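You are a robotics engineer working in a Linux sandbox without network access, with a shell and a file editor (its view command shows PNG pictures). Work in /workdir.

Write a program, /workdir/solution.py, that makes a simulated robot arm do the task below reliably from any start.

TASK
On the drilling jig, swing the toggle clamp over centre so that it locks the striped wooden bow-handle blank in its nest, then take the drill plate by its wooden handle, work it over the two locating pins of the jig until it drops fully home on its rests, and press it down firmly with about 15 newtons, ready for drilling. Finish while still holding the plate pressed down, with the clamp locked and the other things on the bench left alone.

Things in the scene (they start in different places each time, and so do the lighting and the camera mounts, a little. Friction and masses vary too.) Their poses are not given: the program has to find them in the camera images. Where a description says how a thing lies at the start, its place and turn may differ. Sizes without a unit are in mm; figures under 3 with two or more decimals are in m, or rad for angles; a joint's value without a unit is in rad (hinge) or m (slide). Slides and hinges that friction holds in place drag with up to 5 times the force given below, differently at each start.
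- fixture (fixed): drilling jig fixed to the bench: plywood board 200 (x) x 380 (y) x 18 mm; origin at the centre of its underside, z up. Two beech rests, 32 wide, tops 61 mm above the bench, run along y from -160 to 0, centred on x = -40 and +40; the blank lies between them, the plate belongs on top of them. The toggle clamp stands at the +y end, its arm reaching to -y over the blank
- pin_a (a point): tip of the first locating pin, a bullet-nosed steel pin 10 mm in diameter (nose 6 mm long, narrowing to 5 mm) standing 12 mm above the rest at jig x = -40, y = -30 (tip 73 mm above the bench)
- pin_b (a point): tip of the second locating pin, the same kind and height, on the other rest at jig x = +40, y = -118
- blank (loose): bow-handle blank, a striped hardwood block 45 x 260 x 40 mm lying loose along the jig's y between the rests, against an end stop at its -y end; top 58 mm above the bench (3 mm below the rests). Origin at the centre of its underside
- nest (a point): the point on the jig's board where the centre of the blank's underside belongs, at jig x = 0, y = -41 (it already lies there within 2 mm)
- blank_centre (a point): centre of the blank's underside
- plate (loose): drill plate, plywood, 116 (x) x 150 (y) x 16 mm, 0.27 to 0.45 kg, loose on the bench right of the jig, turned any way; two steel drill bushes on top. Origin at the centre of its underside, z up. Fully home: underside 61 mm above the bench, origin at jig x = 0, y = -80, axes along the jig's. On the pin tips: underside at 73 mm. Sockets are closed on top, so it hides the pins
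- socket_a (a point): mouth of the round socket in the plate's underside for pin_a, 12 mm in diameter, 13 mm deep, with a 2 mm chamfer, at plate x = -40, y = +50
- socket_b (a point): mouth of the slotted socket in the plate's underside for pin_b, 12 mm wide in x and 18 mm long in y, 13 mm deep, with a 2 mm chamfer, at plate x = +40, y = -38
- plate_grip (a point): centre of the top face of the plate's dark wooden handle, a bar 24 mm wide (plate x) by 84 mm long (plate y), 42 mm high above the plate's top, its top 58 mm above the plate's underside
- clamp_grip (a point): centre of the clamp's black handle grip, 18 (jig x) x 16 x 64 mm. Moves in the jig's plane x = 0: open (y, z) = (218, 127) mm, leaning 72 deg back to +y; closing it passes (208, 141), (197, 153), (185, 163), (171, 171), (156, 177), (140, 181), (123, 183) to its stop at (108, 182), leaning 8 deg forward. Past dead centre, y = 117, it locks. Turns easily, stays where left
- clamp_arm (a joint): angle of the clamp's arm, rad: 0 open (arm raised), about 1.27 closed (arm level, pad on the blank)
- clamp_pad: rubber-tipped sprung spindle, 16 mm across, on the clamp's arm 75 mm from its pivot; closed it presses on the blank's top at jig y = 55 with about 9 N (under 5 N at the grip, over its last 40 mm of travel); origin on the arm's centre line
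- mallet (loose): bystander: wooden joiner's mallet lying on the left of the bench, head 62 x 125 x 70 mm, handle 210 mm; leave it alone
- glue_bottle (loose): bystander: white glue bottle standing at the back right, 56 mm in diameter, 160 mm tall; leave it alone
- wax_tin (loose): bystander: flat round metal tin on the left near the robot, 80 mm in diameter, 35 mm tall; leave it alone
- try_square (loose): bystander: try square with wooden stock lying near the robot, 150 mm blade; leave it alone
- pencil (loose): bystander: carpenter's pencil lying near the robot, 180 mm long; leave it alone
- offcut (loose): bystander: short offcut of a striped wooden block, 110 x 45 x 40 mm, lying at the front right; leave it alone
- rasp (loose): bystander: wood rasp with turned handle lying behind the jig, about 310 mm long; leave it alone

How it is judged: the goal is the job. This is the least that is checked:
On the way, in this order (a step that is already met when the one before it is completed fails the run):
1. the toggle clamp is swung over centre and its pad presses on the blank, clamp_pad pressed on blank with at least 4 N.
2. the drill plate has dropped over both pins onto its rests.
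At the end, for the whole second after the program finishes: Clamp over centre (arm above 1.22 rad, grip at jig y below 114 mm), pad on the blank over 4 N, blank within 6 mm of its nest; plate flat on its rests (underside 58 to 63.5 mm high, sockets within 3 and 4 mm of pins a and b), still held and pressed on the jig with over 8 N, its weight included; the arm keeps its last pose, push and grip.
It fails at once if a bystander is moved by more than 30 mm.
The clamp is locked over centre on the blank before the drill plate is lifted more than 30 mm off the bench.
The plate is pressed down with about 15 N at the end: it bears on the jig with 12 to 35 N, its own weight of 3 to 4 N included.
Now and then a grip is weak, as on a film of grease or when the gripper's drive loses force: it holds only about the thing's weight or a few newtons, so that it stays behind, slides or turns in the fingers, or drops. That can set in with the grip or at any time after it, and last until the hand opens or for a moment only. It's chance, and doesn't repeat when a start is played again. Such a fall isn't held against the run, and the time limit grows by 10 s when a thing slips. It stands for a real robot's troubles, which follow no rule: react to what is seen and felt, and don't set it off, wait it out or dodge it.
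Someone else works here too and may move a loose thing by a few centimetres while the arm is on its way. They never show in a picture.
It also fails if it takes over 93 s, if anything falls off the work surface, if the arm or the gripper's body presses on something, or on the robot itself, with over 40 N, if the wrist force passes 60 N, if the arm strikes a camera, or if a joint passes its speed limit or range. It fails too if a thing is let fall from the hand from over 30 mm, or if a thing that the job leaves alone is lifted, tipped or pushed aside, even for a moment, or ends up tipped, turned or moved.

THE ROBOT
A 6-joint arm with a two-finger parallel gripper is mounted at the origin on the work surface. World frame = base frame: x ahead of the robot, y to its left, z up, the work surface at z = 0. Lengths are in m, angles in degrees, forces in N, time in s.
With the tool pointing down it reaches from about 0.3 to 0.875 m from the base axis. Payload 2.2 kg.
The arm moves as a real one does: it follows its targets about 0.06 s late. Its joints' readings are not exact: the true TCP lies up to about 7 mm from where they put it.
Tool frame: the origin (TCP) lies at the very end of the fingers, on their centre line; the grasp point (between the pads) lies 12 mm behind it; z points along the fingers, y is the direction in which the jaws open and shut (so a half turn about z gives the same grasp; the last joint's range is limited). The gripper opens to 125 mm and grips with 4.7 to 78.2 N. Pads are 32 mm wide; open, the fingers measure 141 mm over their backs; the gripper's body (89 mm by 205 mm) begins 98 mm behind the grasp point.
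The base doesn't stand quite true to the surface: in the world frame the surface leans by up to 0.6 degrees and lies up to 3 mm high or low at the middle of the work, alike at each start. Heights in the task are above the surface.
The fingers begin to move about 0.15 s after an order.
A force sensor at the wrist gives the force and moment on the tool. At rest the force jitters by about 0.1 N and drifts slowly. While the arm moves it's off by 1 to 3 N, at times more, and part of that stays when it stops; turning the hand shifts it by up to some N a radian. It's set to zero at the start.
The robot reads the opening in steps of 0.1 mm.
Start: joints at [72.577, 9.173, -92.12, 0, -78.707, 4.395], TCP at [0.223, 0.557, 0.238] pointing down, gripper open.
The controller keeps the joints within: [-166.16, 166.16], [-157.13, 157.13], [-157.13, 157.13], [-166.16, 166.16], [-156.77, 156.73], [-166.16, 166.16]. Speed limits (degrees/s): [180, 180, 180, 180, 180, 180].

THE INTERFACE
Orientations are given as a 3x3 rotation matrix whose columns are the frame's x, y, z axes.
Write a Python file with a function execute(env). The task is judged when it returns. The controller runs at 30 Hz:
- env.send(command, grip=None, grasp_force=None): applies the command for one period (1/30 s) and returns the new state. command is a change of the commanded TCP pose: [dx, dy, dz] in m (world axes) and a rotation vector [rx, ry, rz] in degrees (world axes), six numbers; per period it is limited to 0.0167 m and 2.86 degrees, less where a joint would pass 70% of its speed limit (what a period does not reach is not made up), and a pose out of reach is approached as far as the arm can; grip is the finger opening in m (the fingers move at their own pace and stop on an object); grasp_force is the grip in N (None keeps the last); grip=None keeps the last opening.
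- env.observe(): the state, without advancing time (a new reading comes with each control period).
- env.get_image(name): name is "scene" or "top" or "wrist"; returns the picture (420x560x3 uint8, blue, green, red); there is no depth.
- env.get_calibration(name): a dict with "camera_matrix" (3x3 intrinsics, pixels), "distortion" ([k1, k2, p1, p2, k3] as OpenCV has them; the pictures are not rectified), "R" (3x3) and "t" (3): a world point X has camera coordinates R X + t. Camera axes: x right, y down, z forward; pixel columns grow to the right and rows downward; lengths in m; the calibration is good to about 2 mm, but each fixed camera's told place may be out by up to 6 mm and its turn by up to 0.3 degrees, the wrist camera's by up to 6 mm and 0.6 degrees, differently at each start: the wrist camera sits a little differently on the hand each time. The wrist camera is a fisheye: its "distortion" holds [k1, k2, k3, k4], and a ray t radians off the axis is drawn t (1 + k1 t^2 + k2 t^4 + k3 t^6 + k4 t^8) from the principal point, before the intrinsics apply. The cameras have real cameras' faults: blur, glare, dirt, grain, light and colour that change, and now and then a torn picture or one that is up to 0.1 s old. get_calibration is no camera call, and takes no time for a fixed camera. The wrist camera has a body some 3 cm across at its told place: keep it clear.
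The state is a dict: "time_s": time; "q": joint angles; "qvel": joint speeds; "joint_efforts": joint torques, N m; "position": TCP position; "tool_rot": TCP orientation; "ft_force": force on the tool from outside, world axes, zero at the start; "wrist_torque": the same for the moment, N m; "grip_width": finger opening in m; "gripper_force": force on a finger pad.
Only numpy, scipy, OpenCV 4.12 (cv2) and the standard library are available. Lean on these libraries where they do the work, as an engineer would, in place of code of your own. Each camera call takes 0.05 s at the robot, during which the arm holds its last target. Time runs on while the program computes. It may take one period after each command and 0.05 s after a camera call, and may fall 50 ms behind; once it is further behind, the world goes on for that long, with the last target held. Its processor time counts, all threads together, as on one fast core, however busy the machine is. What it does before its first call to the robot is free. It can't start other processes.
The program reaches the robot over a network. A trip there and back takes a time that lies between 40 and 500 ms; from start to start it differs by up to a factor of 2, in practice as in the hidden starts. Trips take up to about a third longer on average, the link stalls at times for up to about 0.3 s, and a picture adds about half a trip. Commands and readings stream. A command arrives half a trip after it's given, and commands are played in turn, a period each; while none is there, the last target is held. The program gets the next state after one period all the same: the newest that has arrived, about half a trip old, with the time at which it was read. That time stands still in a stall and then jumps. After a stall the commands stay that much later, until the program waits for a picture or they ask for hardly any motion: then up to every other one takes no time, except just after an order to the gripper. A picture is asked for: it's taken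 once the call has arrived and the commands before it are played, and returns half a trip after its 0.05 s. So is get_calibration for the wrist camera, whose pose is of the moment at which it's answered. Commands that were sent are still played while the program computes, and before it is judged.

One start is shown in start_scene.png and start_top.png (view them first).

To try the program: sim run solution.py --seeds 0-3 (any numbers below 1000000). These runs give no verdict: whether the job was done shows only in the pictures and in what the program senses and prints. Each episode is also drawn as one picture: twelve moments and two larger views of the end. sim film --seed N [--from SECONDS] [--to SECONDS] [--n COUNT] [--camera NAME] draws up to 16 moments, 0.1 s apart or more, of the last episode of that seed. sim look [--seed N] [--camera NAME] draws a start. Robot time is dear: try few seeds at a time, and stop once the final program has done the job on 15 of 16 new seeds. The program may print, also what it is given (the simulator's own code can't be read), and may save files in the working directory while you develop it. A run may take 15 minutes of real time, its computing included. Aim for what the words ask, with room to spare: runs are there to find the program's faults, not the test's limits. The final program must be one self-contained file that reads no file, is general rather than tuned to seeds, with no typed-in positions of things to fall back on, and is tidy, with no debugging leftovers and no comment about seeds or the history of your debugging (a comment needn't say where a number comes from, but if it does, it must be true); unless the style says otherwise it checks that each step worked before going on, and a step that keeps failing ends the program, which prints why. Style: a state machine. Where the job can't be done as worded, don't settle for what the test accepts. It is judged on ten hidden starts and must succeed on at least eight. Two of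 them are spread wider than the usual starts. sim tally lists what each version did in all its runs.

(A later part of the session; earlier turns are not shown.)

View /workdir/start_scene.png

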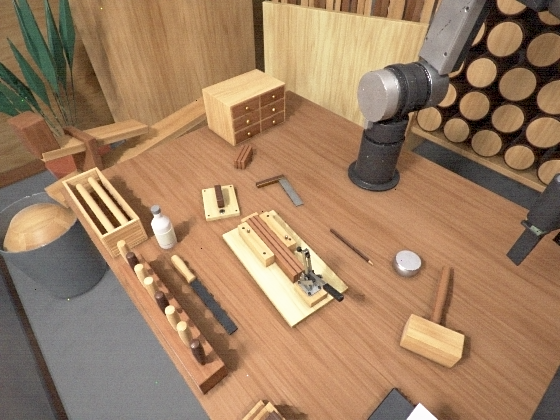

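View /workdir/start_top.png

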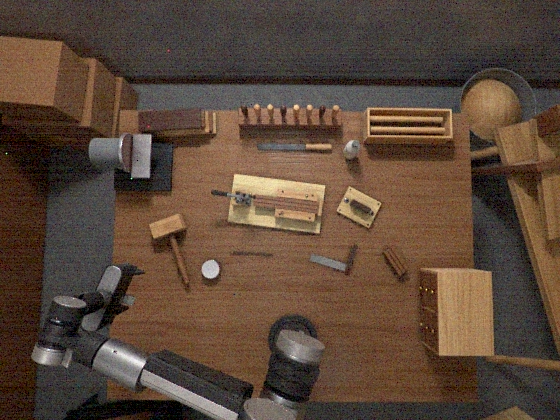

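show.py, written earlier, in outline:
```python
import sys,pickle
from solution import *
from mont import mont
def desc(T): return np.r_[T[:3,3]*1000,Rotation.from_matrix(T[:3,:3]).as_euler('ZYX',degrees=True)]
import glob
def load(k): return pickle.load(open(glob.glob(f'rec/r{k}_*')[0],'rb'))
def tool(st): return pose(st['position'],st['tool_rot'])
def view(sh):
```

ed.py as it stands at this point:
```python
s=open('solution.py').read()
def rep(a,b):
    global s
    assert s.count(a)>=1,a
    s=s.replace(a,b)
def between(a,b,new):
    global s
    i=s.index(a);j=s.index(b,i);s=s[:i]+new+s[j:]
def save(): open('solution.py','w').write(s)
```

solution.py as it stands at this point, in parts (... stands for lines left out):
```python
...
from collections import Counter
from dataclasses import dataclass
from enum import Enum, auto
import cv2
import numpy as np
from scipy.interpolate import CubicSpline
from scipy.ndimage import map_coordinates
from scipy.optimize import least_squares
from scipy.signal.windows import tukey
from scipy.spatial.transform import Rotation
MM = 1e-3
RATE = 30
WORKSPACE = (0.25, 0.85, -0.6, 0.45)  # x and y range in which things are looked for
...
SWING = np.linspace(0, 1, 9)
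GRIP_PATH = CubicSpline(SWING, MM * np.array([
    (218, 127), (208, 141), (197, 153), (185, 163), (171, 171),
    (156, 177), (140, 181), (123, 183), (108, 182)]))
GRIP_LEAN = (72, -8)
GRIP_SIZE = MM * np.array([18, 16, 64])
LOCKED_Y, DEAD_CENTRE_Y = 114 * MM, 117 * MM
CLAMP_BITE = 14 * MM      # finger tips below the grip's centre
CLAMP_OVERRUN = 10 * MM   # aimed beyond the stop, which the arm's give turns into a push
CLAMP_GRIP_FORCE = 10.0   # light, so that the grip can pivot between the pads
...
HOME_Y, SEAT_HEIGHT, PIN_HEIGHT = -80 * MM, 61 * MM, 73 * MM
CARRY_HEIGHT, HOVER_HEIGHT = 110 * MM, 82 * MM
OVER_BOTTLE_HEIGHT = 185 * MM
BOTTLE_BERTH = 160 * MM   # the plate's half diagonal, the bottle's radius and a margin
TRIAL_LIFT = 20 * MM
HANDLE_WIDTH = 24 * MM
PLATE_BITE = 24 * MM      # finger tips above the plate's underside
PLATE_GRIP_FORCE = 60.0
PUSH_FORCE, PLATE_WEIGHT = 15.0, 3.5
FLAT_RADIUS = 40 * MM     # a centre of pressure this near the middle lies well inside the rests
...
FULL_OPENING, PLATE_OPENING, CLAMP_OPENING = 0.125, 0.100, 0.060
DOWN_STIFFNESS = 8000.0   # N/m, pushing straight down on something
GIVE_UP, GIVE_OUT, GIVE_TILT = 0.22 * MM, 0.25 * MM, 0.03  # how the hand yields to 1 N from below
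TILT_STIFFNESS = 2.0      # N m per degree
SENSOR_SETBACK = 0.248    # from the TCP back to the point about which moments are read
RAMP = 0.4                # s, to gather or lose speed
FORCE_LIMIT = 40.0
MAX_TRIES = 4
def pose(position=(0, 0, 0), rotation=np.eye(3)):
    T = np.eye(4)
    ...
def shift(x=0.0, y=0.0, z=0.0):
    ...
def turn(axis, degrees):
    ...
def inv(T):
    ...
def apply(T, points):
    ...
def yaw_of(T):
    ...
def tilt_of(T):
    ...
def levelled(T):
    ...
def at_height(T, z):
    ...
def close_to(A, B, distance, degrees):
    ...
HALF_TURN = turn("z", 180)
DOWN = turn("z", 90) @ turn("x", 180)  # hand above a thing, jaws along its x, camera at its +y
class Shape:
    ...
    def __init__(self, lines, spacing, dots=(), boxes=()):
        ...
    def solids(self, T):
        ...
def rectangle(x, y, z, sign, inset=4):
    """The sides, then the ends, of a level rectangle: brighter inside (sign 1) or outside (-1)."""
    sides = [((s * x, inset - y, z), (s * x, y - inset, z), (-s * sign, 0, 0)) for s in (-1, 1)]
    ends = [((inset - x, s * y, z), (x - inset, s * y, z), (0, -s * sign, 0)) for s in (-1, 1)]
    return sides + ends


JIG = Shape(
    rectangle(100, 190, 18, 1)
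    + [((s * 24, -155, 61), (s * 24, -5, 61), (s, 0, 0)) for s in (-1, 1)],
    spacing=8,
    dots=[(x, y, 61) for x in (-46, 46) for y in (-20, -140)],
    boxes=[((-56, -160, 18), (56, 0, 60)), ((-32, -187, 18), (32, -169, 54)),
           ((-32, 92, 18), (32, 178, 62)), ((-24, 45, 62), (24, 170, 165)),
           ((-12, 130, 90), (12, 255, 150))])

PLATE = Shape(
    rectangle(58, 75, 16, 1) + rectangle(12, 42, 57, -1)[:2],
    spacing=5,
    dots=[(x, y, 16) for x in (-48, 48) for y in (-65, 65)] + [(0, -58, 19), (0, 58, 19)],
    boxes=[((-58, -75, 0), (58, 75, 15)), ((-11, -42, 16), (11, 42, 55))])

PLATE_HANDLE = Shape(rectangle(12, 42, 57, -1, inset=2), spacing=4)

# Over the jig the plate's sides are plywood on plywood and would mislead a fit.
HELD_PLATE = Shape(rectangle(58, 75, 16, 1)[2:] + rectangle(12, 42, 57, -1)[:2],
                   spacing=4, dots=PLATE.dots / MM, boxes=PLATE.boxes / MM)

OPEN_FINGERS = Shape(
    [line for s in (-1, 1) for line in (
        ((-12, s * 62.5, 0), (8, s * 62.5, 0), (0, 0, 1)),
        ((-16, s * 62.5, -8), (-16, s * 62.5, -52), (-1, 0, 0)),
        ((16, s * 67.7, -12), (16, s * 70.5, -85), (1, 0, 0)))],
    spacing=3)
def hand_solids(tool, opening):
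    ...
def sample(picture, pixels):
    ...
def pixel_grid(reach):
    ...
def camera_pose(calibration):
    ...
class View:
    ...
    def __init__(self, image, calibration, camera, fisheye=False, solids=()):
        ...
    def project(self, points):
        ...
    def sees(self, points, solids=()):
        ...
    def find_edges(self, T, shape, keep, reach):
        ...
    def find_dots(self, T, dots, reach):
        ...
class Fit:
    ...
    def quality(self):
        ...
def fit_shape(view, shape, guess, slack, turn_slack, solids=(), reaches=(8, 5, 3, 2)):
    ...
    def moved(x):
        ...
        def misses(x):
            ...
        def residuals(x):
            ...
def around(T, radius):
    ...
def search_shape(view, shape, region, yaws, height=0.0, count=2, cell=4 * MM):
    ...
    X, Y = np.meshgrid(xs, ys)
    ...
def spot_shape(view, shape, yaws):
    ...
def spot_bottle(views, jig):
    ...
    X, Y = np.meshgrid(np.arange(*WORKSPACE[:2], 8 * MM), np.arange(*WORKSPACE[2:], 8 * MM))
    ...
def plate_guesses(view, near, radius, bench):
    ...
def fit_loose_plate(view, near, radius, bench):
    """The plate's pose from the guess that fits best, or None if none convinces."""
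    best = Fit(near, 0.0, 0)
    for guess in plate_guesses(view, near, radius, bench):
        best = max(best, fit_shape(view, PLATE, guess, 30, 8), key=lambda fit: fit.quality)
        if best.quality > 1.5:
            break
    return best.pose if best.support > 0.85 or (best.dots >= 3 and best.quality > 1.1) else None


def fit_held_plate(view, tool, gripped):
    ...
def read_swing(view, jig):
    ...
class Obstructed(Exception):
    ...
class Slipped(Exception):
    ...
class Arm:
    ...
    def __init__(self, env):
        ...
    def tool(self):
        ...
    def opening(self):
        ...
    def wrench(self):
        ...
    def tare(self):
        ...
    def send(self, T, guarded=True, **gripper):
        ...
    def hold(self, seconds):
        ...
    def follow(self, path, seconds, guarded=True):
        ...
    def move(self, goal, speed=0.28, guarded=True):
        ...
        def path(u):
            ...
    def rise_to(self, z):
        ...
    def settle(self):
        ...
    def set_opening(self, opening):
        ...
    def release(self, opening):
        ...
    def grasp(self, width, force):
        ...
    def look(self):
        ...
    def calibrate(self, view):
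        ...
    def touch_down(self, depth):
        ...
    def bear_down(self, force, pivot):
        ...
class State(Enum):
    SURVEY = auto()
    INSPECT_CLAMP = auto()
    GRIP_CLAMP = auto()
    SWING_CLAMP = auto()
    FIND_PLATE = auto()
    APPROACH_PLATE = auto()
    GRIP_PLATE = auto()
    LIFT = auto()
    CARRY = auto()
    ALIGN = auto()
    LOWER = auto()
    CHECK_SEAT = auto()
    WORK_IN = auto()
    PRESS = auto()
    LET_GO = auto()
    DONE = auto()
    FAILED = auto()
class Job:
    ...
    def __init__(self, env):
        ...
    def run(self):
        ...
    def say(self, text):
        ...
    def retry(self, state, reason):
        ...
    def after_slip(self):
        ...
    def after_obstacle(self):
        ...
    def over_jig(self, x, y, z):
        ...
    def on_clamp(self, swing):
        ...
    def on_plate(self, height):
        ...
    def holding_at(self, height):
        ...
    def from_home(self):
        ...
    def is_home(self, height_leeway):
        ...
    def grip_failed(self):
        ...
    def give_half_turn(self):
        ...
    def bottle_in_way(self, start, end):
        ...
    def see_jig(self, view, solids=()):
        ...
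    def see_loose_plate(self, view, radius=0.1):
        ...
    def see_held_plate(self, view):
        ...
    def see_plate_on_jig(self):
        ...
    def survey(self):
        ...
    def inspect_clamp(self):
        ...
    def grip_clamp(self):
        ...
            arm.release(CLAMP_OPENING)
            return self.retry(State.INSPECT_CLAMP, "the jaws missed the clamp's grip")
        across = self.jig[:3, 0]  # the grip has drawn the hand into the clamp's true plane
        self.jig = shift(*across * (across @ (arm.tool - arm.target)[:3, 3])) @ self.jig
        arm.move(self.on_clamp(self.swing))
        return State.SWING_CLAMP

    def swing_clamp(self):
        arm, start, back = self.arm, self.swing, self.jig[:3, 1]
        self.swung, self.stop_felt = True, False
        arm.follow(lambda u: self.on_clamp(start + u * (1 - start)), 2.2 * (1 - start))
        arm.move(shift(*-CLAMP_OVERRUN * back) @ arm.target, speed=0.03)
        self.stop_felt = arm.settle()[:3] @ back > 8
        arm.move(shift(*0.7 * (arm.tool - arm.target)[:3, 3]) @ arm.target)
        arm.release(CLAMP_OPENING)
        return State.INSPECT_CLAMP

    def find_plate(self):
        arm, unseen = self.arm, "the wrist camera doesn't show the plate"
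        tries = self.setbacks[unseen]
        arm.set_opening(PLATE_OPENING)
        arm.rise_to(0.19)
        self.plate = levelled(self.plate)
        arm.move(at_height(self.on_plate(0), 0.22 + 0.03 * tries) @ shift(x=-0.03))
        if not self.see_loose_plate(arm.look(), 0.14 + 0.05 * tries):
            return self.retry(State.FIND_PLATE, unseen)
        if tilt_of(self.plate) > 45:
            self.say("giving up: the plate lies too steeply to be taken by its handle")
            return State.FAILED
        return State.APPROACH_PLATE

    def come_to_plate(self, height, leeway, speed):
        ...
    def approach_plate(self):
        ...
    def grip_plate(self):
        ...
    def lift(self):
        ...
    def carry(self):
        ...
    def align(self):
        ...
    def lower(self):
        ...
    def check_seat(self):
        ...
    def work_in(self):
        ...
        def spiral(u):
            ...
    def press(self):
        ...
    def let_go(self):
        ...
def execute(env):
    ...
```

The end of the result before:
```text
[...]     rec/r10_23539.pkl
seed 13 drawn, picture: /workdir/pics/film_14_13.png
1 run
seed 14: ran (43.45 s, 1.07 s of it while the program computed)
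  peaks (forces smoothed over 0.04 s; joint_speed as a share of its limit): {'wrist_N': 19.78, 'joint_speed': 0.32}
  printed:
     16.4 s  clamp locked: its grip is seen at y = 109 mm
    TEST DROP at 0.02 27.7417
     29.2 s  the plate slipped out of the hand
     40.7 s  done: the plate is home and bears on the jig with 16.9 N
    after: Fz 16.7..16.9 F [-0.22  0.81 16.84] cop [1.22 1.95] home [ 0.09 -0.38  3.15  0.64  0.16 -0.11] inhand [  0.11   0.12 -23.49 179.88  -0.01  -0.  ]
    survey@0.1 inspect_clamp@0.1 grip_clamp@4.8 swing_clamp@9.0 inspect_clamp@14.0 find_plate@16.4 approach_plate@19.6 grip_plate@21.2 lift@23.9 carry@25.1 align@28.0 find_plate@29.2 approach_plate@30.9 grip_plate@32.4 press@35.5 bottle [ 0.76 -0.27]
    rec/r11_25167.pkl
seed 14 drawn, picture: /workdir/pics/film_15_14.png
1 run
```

```bash
cd /workdir; for k in 8 9 10 11; do python3 show.py $k fits | awk '$3>25' | grep -E "find_plate|approach|grip_plate|lift" | cut -c1-150; done; python3 - <<'E'
from show import *
ims=[]
for k in (8,9,10,11):
    R=load(k);I=[i for i,s in enumerate(R['shots']) if s[0]=='find_plate'][1]
    ims+=[draw(R,i) for i in (I,I+1,I+2)]
mont(ims,'pics/a.png',3)
E
```

View /workdir/pics/a.png

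```text
10 grip_plate 28.2 plate [ 459.65 -237.24   -7.12   35.32   -0.16   -0.02] rel [  0.79  -0.6  -23.86 179.82  -0.3    0.01] 0.83 5
11 lift 30.6 held [ 460.6  -236.01   10.56   35.32    0.13   -0.02] rel [ -0.65  -0.79 -26.34 179.84   0.01  -0.  ] 0.85 3
12 find_plate 34.5 plate [477.37  27.53   6.7   -9.31  12.07  -2.04] rel [   6.1    38.13 -214.1   176.1    11.97   -2.04] 0.58 0
12 find_plate 34.5 plate [ 470.38 -109.33   -5.03  178.41   -1.74   -0.58] rel [   0.13  175.05 -225.79    3.82   -1.65   -0.56] 0.55 1
12 find_plate 34.5 plate [524.95  22.34  31.95 170.71 -12.28   1.04] rel [ -41.71   38.82 -188.77   -3.88  -12.18    1.05] 0.45 1
12 find_plate 34.5 plate [473.3  -47.73  32.13  81.9   -6.28   0.07] rel [   3.11  113.44 -188.65  -92.68   -6.28   -0.03] 0.15 2
12 find_plate 34.5 plate [528.52  23.69  63.37 170.8   -9.47   3.34] rel [ -45.08   37.12 -157.34   -3.79   -9.37    3.35] 0.49 1
12 find_plate 34.5 plate [544.2   10.74  13.   172.51   3.21  19.06] rel [ -62.     48.55 -207.68   -2.08    3.31   19.07] 0.47 1
12 find_plate 34.5 plate [454.92 -48.06   2.58  87.22  -4.79  12.33] rel [  21.32  115.51 -218.23  -87.36   -4.78   12.23] 0.37 1
12 find_plate 34.5 plate [525.59  20.07  49.44 169.74 -12.66  11.82] rel [ -42.52   41.01 -171.28   -4.85  -12.56   11.82] 0.46 1
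12 find_plate 34.5 plate [548.55  48.06 -14.03 171.7   -1.05 -14.69] rel [ -62.86   10.99 -234.72   -2.89   -0.95  -14.68] 0.5 2
12 find_plate 34.5 plate [490.8  -63.98   6.72  81.01   4.84 -21.08] rel [ -15.9   127.97 -214.03  -93.59    4.84  -21.19] 0.34 0
12 find_plate 34.5 plate [530.64  53.56  44.51 172.84 -12.24 -12.01] rel [ -44.4     7.2  -176.21   -1.75  -12.14  -12.  ] 0.41 2
12 find_plate 34.5 plate [561.08  16.04  27.71 172.47  20.52   2.12] rel [ -78.28   41.68 -192.94   -2.11   20.62    2.13] 0.45 0
12 find_plate 34.5 plate [477.12 -74.33  -4.71  86.61  19.41  -2.74] rel [  -3.27  139.57 -225.47  -88.02   19.43   -2.85] 0.18 2
12 find_plate 34.5 plate [561.61  26.35  45.3  171.28  25.99  -0.55] rel [ -77.8    31.36 -175.36   -3.31   26.09   -0.54] 0.35 1
12 find_plate 34.5 plate [517.57  27.18  17.72 171.51 -25.51  -0.47] rel [ -33.93   34.7  -203.01   -3.08  -25.41   -0.46] 0.63 0
12 find_plate 34.5 plate [473.96 -42.03  27.8   82.16 -12.33   2.2 ] rel [   2.97  107.71 -192.98  -92.41  -12.32    2.1 ] 0.18 1
12 find_plate 34.5 plate [516.34  22.38  20.59 169.22 -25.72   3.41] rel [ -33.15   39.59 -200.14   -5.37  -25.62    3.41] 0.81 0
13 find_plate 36.3 plate [475.4   29.51  29.48  -9.51  14.37  -2.07] rel [   8.28   36.24 -221.2   175.89   14.27   -2.05] 0.48 0
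13 find_plate 36.3 plate [ 469.53 -146.22   -6.28   -1.86    1.72    0.83] rel [  -2.43  211.74 -256.98 -176.47    1.63    0.84] 1.0 4
14 approach_plate 38.6 plate [ 467.83 -145.68   -7.17   -1.76    1.34    0.7 ] rel [   3.05   -0.65  -81.44 -179.92    1.25    0.71] 0.96 5
15 grip_plate 40.3 plate [ 468.74 -146.13   -6.97   -1.83    0.3     0.18] rel [  0.03   0.07 -23.99 179.91   0.16   0.2 ] 0.81 5
16 lift 42.6 held [ 469.   -145.95   11.53   -1.89    0.15   -0.01] rel [ -0.37   0.16 -25.53 179.83   0.01  -0.  ] 0.79 3
9 find_plate 26.8 plate [562.26  65.11 -27.91  -6.29   6.18   1.79] rel [   2.21   30.74 -248.71   -0.59    6.38    1.74] 0.09 2
9 find_plate 26.8 plate [592.61  27.17  -1.33  -3.93   3.63   4.79] rel [  36.27   -3.98 -222.22    1.78    3.83    4.74] 0.74 1
9 find_plate 26.8 plate [526.09  29.86  54.63  -2.23   1.64  -0.52] rel [ -30.     -7.86 -166.02    3.47    1.84   -0.57] 0.99 5
10 approach_plate 28.4 plate [526.99  28.85  55.01  -2.34   0.63   0.12] rel [  0.12  -0.82 -79.61  -0.14   0.75   0.11] 0.93 5
11 grip_plate 30.0 plate [527.09  28.99  53.7   -2.22   0.87   1.03] rel [ -0.77   0.28 -25.28   0.07   1.     1.02] 0.78 5
12 lift 32.1 held [527.68  28.72  75.81  -2.11  -0.11   0.03] rel [ -0.02   0.12 -23.28   0.21  -0.     0.  ] 0.89 3
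9 find_plate 27.1 plate [524.82  -5.32 -58.24   7.5   -5.8    3.7 ] rel [   6.6    30.44 -279.69 -169.07   -5.82    3.7 ] 0.45 0
9 find_plate 27.1 plate [581.98 -55.48 -59.61   2.28  -3.61   4.74] rel [ -53.46   77.1  -281.03 -174.29   -3.64    4.73] 0.42 1
9 find_plate 27.1 plate [516.66 -39.25  60.61   7.21  -5.26  -0.03] rel [  12.76   64.79 -160.84 -169.36   -5.29   -0.04] 0.69 6
10 approach_plate 28.8 plate [515.33 -38.44  59.55   7.28  -5.82  -1.09] rel [   1.11   -1.76  -80.62 -179.92   -0.77   -1.03] 0.63 5
11 grip_plate 30.3 plate [515.1  -38.21  57.77   7.11  -5.59  -1.02] rel [  1.19  -0.63 -25.68 179.8    0.09   0.07] 0.64 5
12 lift 32.4 held [516.66 -38.11  81.37   7.19  -5.72  -1.1 ] rel [ -0.52  -0.47 -22.79 179.87   0.    -0.  ] 0.58 3
8 lift 25.1 held [ 455.34 -426.88   10.39   62.12    0.14   -0.01] rel [ -0.37  -1.38 -25.45 179.95  -0.    -0.  ] 0.87 3
10 find_plate 30.9 plate [618.5   45.41  54.24   9.15  -0.25   0.13] rel [   0.76   30.58 -166.6   179.89   -0.35    0.15] 0.82 6
11 approach_plate 32.4 plate [618.51  46.44  54.83   9.02  -0.6    0.7 ] rel [  0.29  -1.97 -79.42 179.89  -0.75   0.72] 0.75 5
12 grip_plate 34.1 plate [617.8   46.18  54.92   9.15  -0.42   0.51] rel [   1.52   -0.32  -23.83 -179.91   -0.58    0.53] 0.67 5
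```

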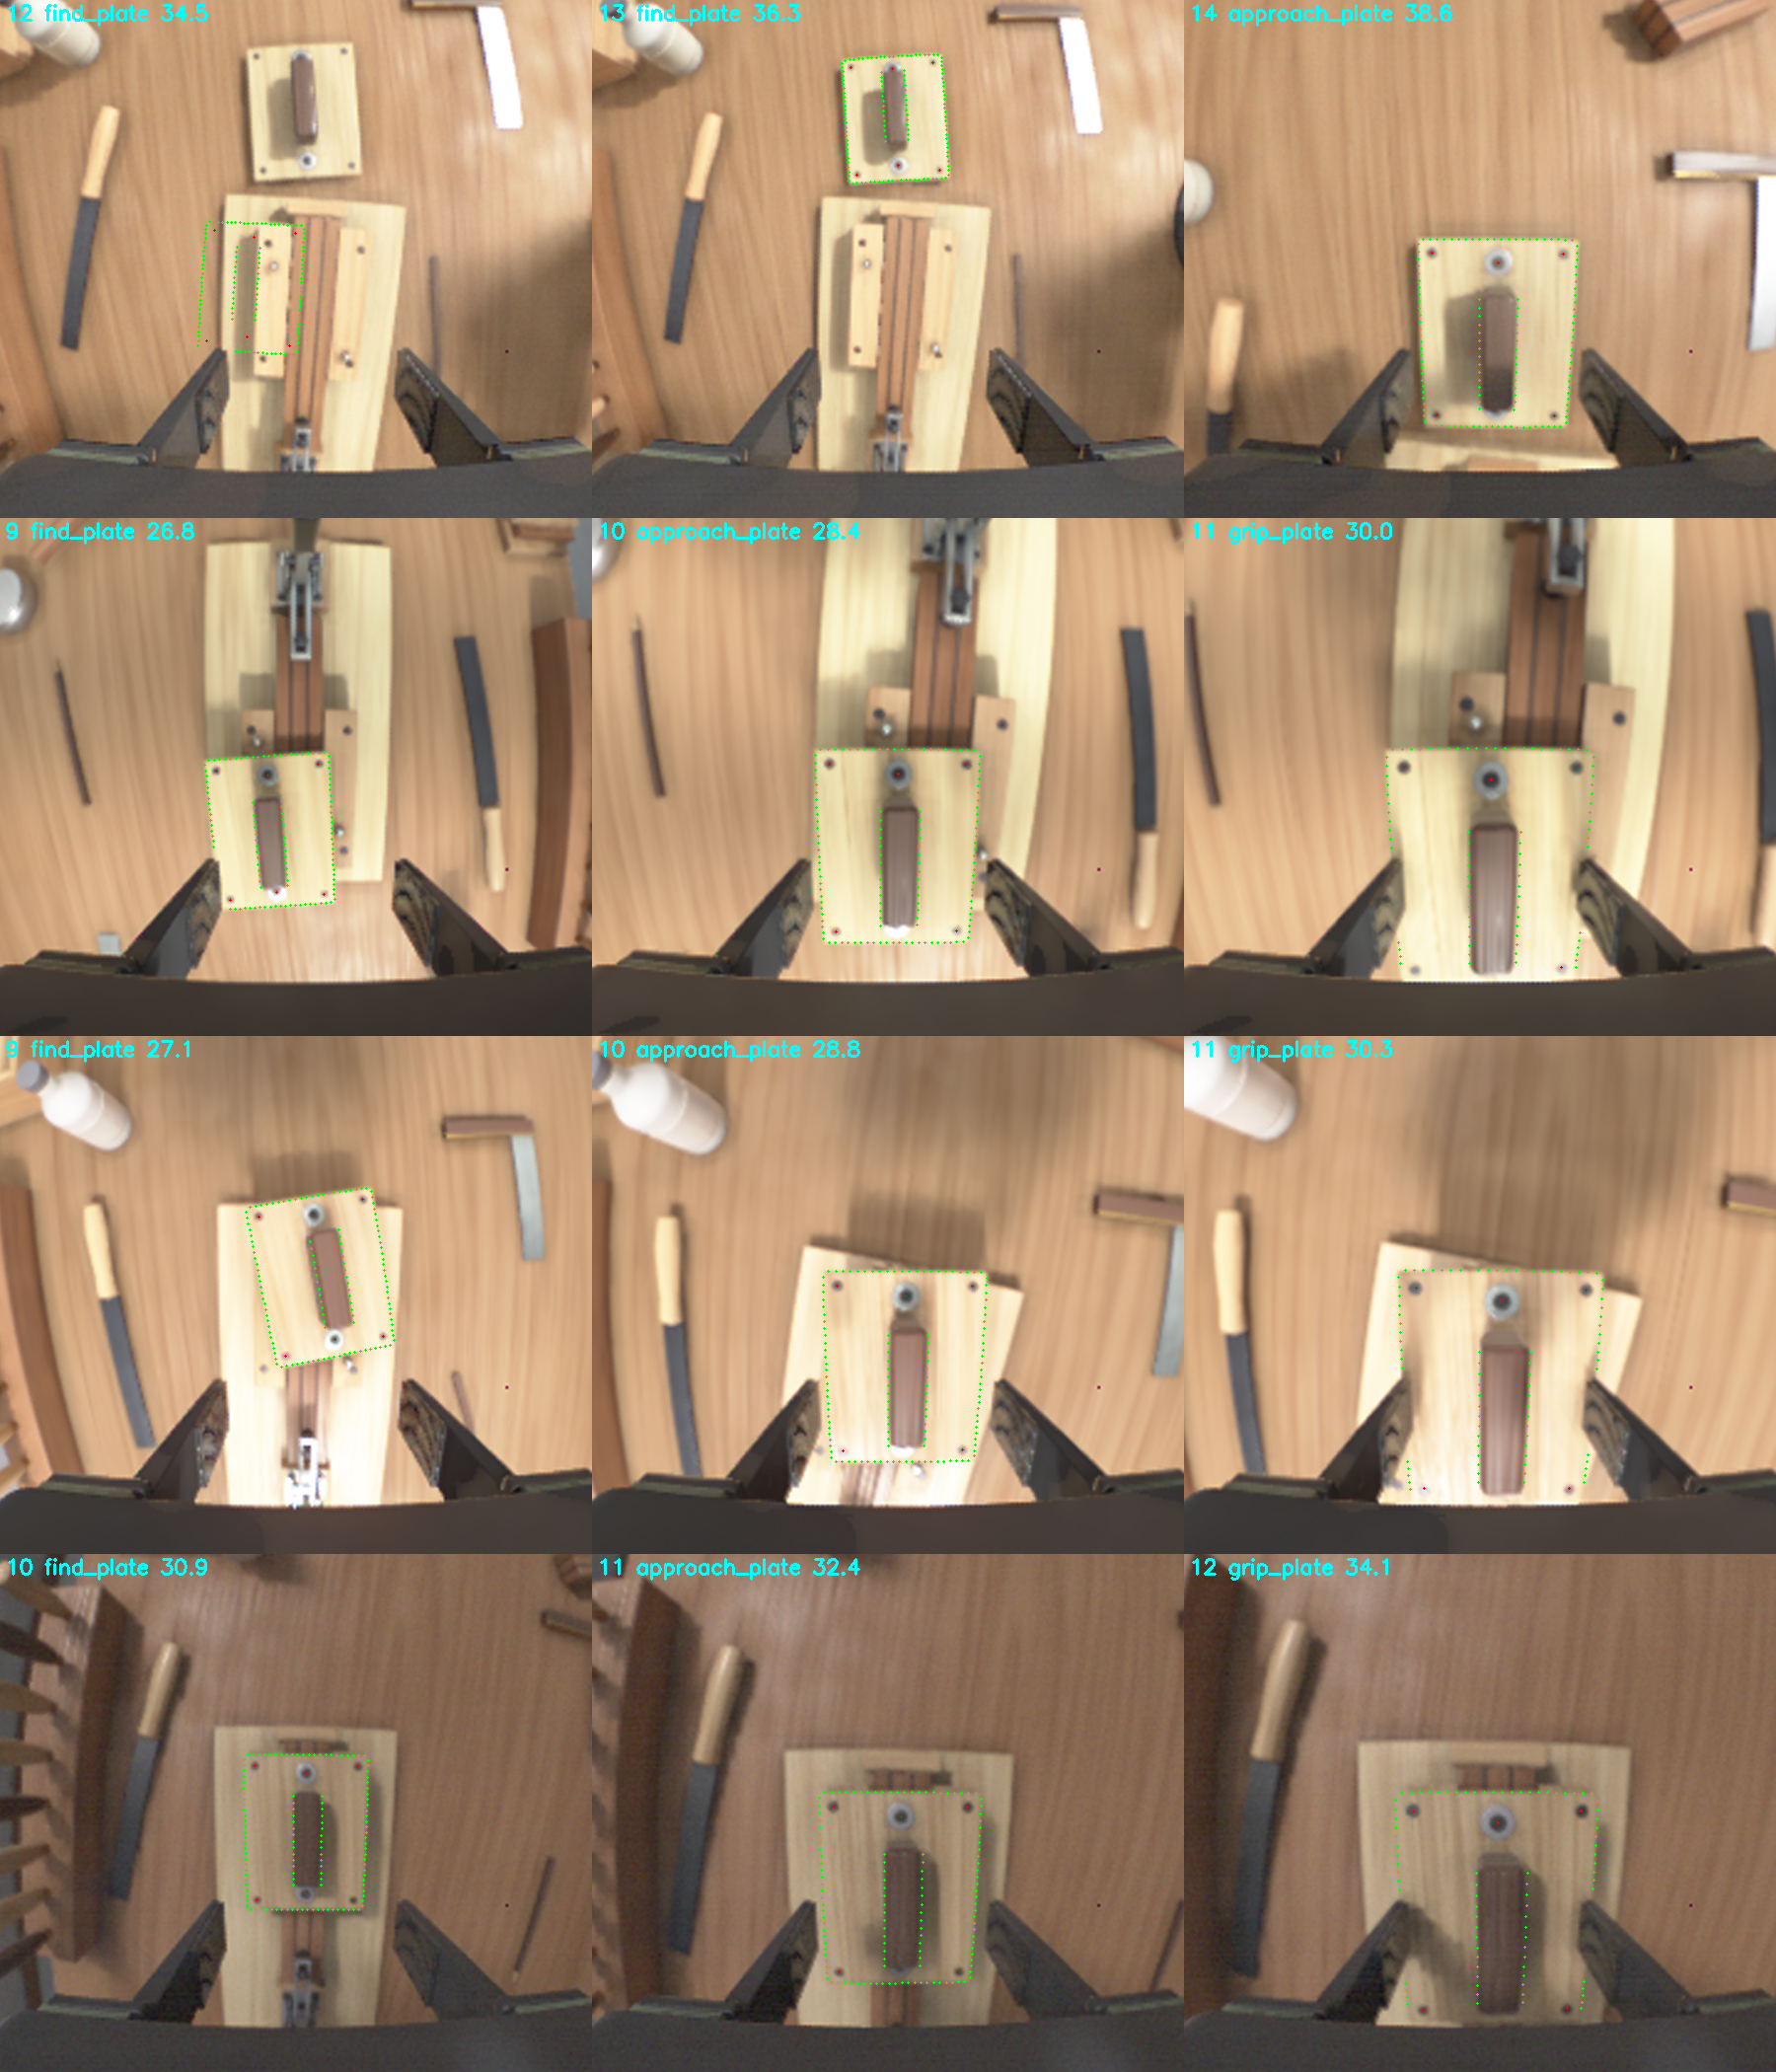

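```bash
cd /workdir; python3 - <<'E'
from ed import *
rep('''    return best.pose if best.support > 0.85 or (best.dots >= 3 and best.quality > 1.1) else None''',
'''    by_dots = best.dots >= 3 and best.quality > 1.25
    by_outline = best.support > 0.9 and tilt_of(best.pose) < 4
    return best.pose if by_dots or by_outline else None''')
rep("rectangle(100, 190, 18, 1)","rectangle(99.4, 189.4, 18, 1)")
rep("rectangle(58, 75, 16, 1)","rectangle(57.6, 74.6, 16, 1)")
rep("JIG = Shape(","# The plywood's edges show a little inside its stated size.\nJIG = Shape(")
rep("0.14 + 0.05 * tries","0.16 + 0.05 * tries")
save()
E
cat > hook_turn.py <<'E'
D={'n':None}
def HOOK(p,k):
    j=p.job
    if D['n'] is None and p.tag=='carry' and j.stalls and abs(yaw_of(j.arm.target))<25:
        D['n']=0;print('TEST DROP',j.arm.state['time_s']);return dict(grip=.034)
    elif D['n'] is not None and D['n']<6:
        D['n']+=1
        if D['n']==6: return dict(grip=0.)
    return k
E
cat > hook_clamp.py <<'E'
D={'n':None,'c':0}
def HOOK(p,k):
    j=p.job
    if p.tag=='swing_clamp': D['c']+=1
    if D['n'] is None and D['c']>25:
        D['n']=0;print('TEST clamp slip',j.arm.state['time_s']);return dict(grip=.026)
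    elif D['n'] is not None and D['n']<16:
        D['n']+=1
        if D['n']==16: return dict(grip=0.)
    return k
_h=Job.holding_at
Job.holding_at=lambda s,h: shift(.0055,-.004)@_h(s,h)
E
(cat solution.py devtail.py hook_drop.py; echo "DIST=0.145") > dev_a.py; sim run dev_a.py --seeds 15-16
cat solution.py devtail.py hook_turn.py > dev_b.py; sim run dev_b.py --seeds 7
cat solution.py devtail.py hook_clamp.py > dev_c.py; sim run dev_c.py --seeds 10
```

```text
seed 15: ran (35.32 s, 4.16 s of it while the program computed)
  peaks (forces smoothed over 0.04 s; joint_speed as a share of its limit): {'wrist_N': 20.01, 'joint_speed': 0.23}
  printed:
     15.2 s  clamp locked: its grip is seen at y = 111 mm
    TEST DROP at 0.145 24.8417
     25.9 s  the plate slipped out of the hand
     27.5 s  the wrist camera doesn't show the plate
     29.3 s  the wrist camera doesn't show the plate
     31.0 s  the wrist camera doesn't show the plate
     33.0 s  giving up: the wrist camera doesn't show the plate, 4 times
    survey@0.1 inspect_clamp@0.1 grip_clamp@4.0 swing_clamp@8.2 inspect_clamp@13.2 find_plate@15.2 approach_plate@18.1 grip_plate@19.6 lift@22.1 carry@23.3 align@25.6 find_plate@25.9 find_plate@27.5 find_plate@29.3 find_plate@31.0 bottle [ 0.74 -0.29]
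    rec/r12_26564.pkl
seed 16: ran (59.58 s, 1.65 s of it while the program computed)
  peaks (forces smoothed over 0.04 s; joint_speed as a share of its limit): {'wrist_N': 18.42, 'joint_speed': 0.48}; upsets: ['plate was moved 20 mm at 17.9 s']
  printed:
     16.3 s  clamp locked: its grip is seen at y = 111 mm
    TEST DROP at 0.145 26.0583
     27.0 s  the plate slipped out of the hand
     43.4 s  plate lowered: (3.1, -0.4, 11.5) mm from home
     43.4 s  the plate won't go home this way round
     52.1 s  plate lowered: (1.7, -0.1, 0.9) mm from home
     56.9 s  done: the plate is home and bears on the jig with 19.7 N
    after: Fz 19.6..19.8 F [-2.2  -0.65 19.68] cop [12.33  9.3 ] home [ 1.58 -0.08  0.27 -0.06  0.63  0.01] inhand [ -0.27  -0.97 -25.19 179.77   0.01  -0.  ]
    survey@0.1 inspect_clamp@0.1 grip_clamp@4.9 swing_clamp@9.2 inspect_clamp@14.1 find_plate@16.3 approach_plate@19.0 grip_plate@20.6 lift@23.1 carry@24.4 align@26.8 find_plate@27.0 approach_plate@28.1 grip_plate@32.0 lift@34.6 carry@35.9 align@38.3 lower@41.0 check_seat@42.8 carry@43.4 align@46.7 lower@48.9 check_seat@51.5 press@52.1 bottle None
    rec/r13_26567.pkl
seed 15 drawn, picture: /workdir/pics/film_17_15.png
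seed 16 drawn, picture: /workdir/pics/film_17_16.png
2 run
seed 7: stopped at 93.01 s: out of time (93.01 s, 1.68 s of it while the program computed)
  peaks (forces smoothed over 0.04 s; joint_speed as a share of its limit): {'wrist_N': 23.73, 'joint_speed': 0.49}
  printed:
     16.2 s  clamp locked: its grip is seen at y = 111 mm
     32.3 s  plate lowered: (2.2, 0.1, 11.9) mm from home
     32.3 s  the plate won't go home this way round
    TEST DROP 33.7667
     34.6 s  the plate slipped out of the hand
     52.8 s  plate lowered: (1.4, 0.2, -0.2) mm from home
     60.5 s  the push doesn't hold steady
     68.0 s  the plate isn't home under the push
     73.0 s  plate lowered: (-0.9, -2.3, -7.0) mm from home
     73.0 s  the plate won't go home this way round
     81.7 s  plate lowered: (2.4, 0.2, 10.3) mm from home
     86.6 s  plate lowered: (3.6, -0.5, 10.6) mm from home
     86.6 s  the plate won't go home this way round
    survey@0.1 inspect_clamp@0.1 grip_clamp@4.7 swing_clamp@8.9 inspect_clamp@14.0 find_plate@16.2 approach_plate@19.3 grip_plate@21.0 lift@23.6 carry@24.9 align@27.3 lower@29.8 check_seat@31.6 carry@32.3 find_plate@34.6 approach_plate@36.8 grip_plate@38.4 lift@42.7 carry@44.2 align@46.5 lower@48.9 check_seat@52.1 press@52.8 press@60.5 work_in@68.0 check_seat@72.3 carry@73.0 align@76.4 lower@78.9 check_seat@80.9 work_in@81.7 check_seat@85.9 carry@86.6 align@89.8 lower@92.2 bottle [ 0.76 -0.23]
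    rec/r14_29509.pkl
seed 7 drawn, picture: /workdir/pics/film_18_7.png
1 run
seed 10: ran (54.4 s, 0.99 s of it while the program computed)
  peaks (forces smoothed over 0.04 s; joint_speed as a share of its limit): {'wrist_N': 21.65, 'joint_speed': 0.42}
  printed:
    TEST clamp slip 9.2333
     15.4 s  clamp locked: its grip is seen at y = 109 mm
     29.4 s  plate lowered: (9.2, -2.8, 13.0) mm from home
     29.4 s  the plate won't go home this way round
     36.7 s  plate lowered: (8.3, -3.1, 13.5) mm from home
     36.7 s  the plate won't go home this way round
     44.2 s  plate lowered: (9.9, -3.0, 13.3) mm from home
     44.2 s  the plate won't go home this way round
     51.7 s  plate lowered: (8.1, -3.1, 13.3) mm from home
     51.7 s  giving up: the plate won't go home this way round, 4 times
    after: Fz 16.7..16.9 F [-2.62 -0.63 16.84] cop [-41.    57.66] home [   8.07   -3.13   13.31 -179.87   -0.12    0.01] inhand [ -0.9   -1.63 -25.39  -0.15  -0.01   0.  ]
    survey@0.1 inspect_clamp@0.1 grip_clamp@4.3 swing_clamp@8.4 inspect_clamp@13.4 find_plate@15.4 approach_plate@17.8 grip_plate@19.3 lift@21.8 carry@23.0 align@24.9 lower@27.1 check_seat@28.8 carry@29.4 align@32.6 lower@34.8 check_seat@36.1 carry@36.7 align@40.0 lower@42.2 check_seat@43.6 carry@44.2 align@47.5 lower@49.7 check_seat@51.1 bottle [ 0.73 -0.26]
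    rec/r15_31450.pkl
seed 10 drawn, picture: /workdir/pics/film_19_10.png
1 run
```

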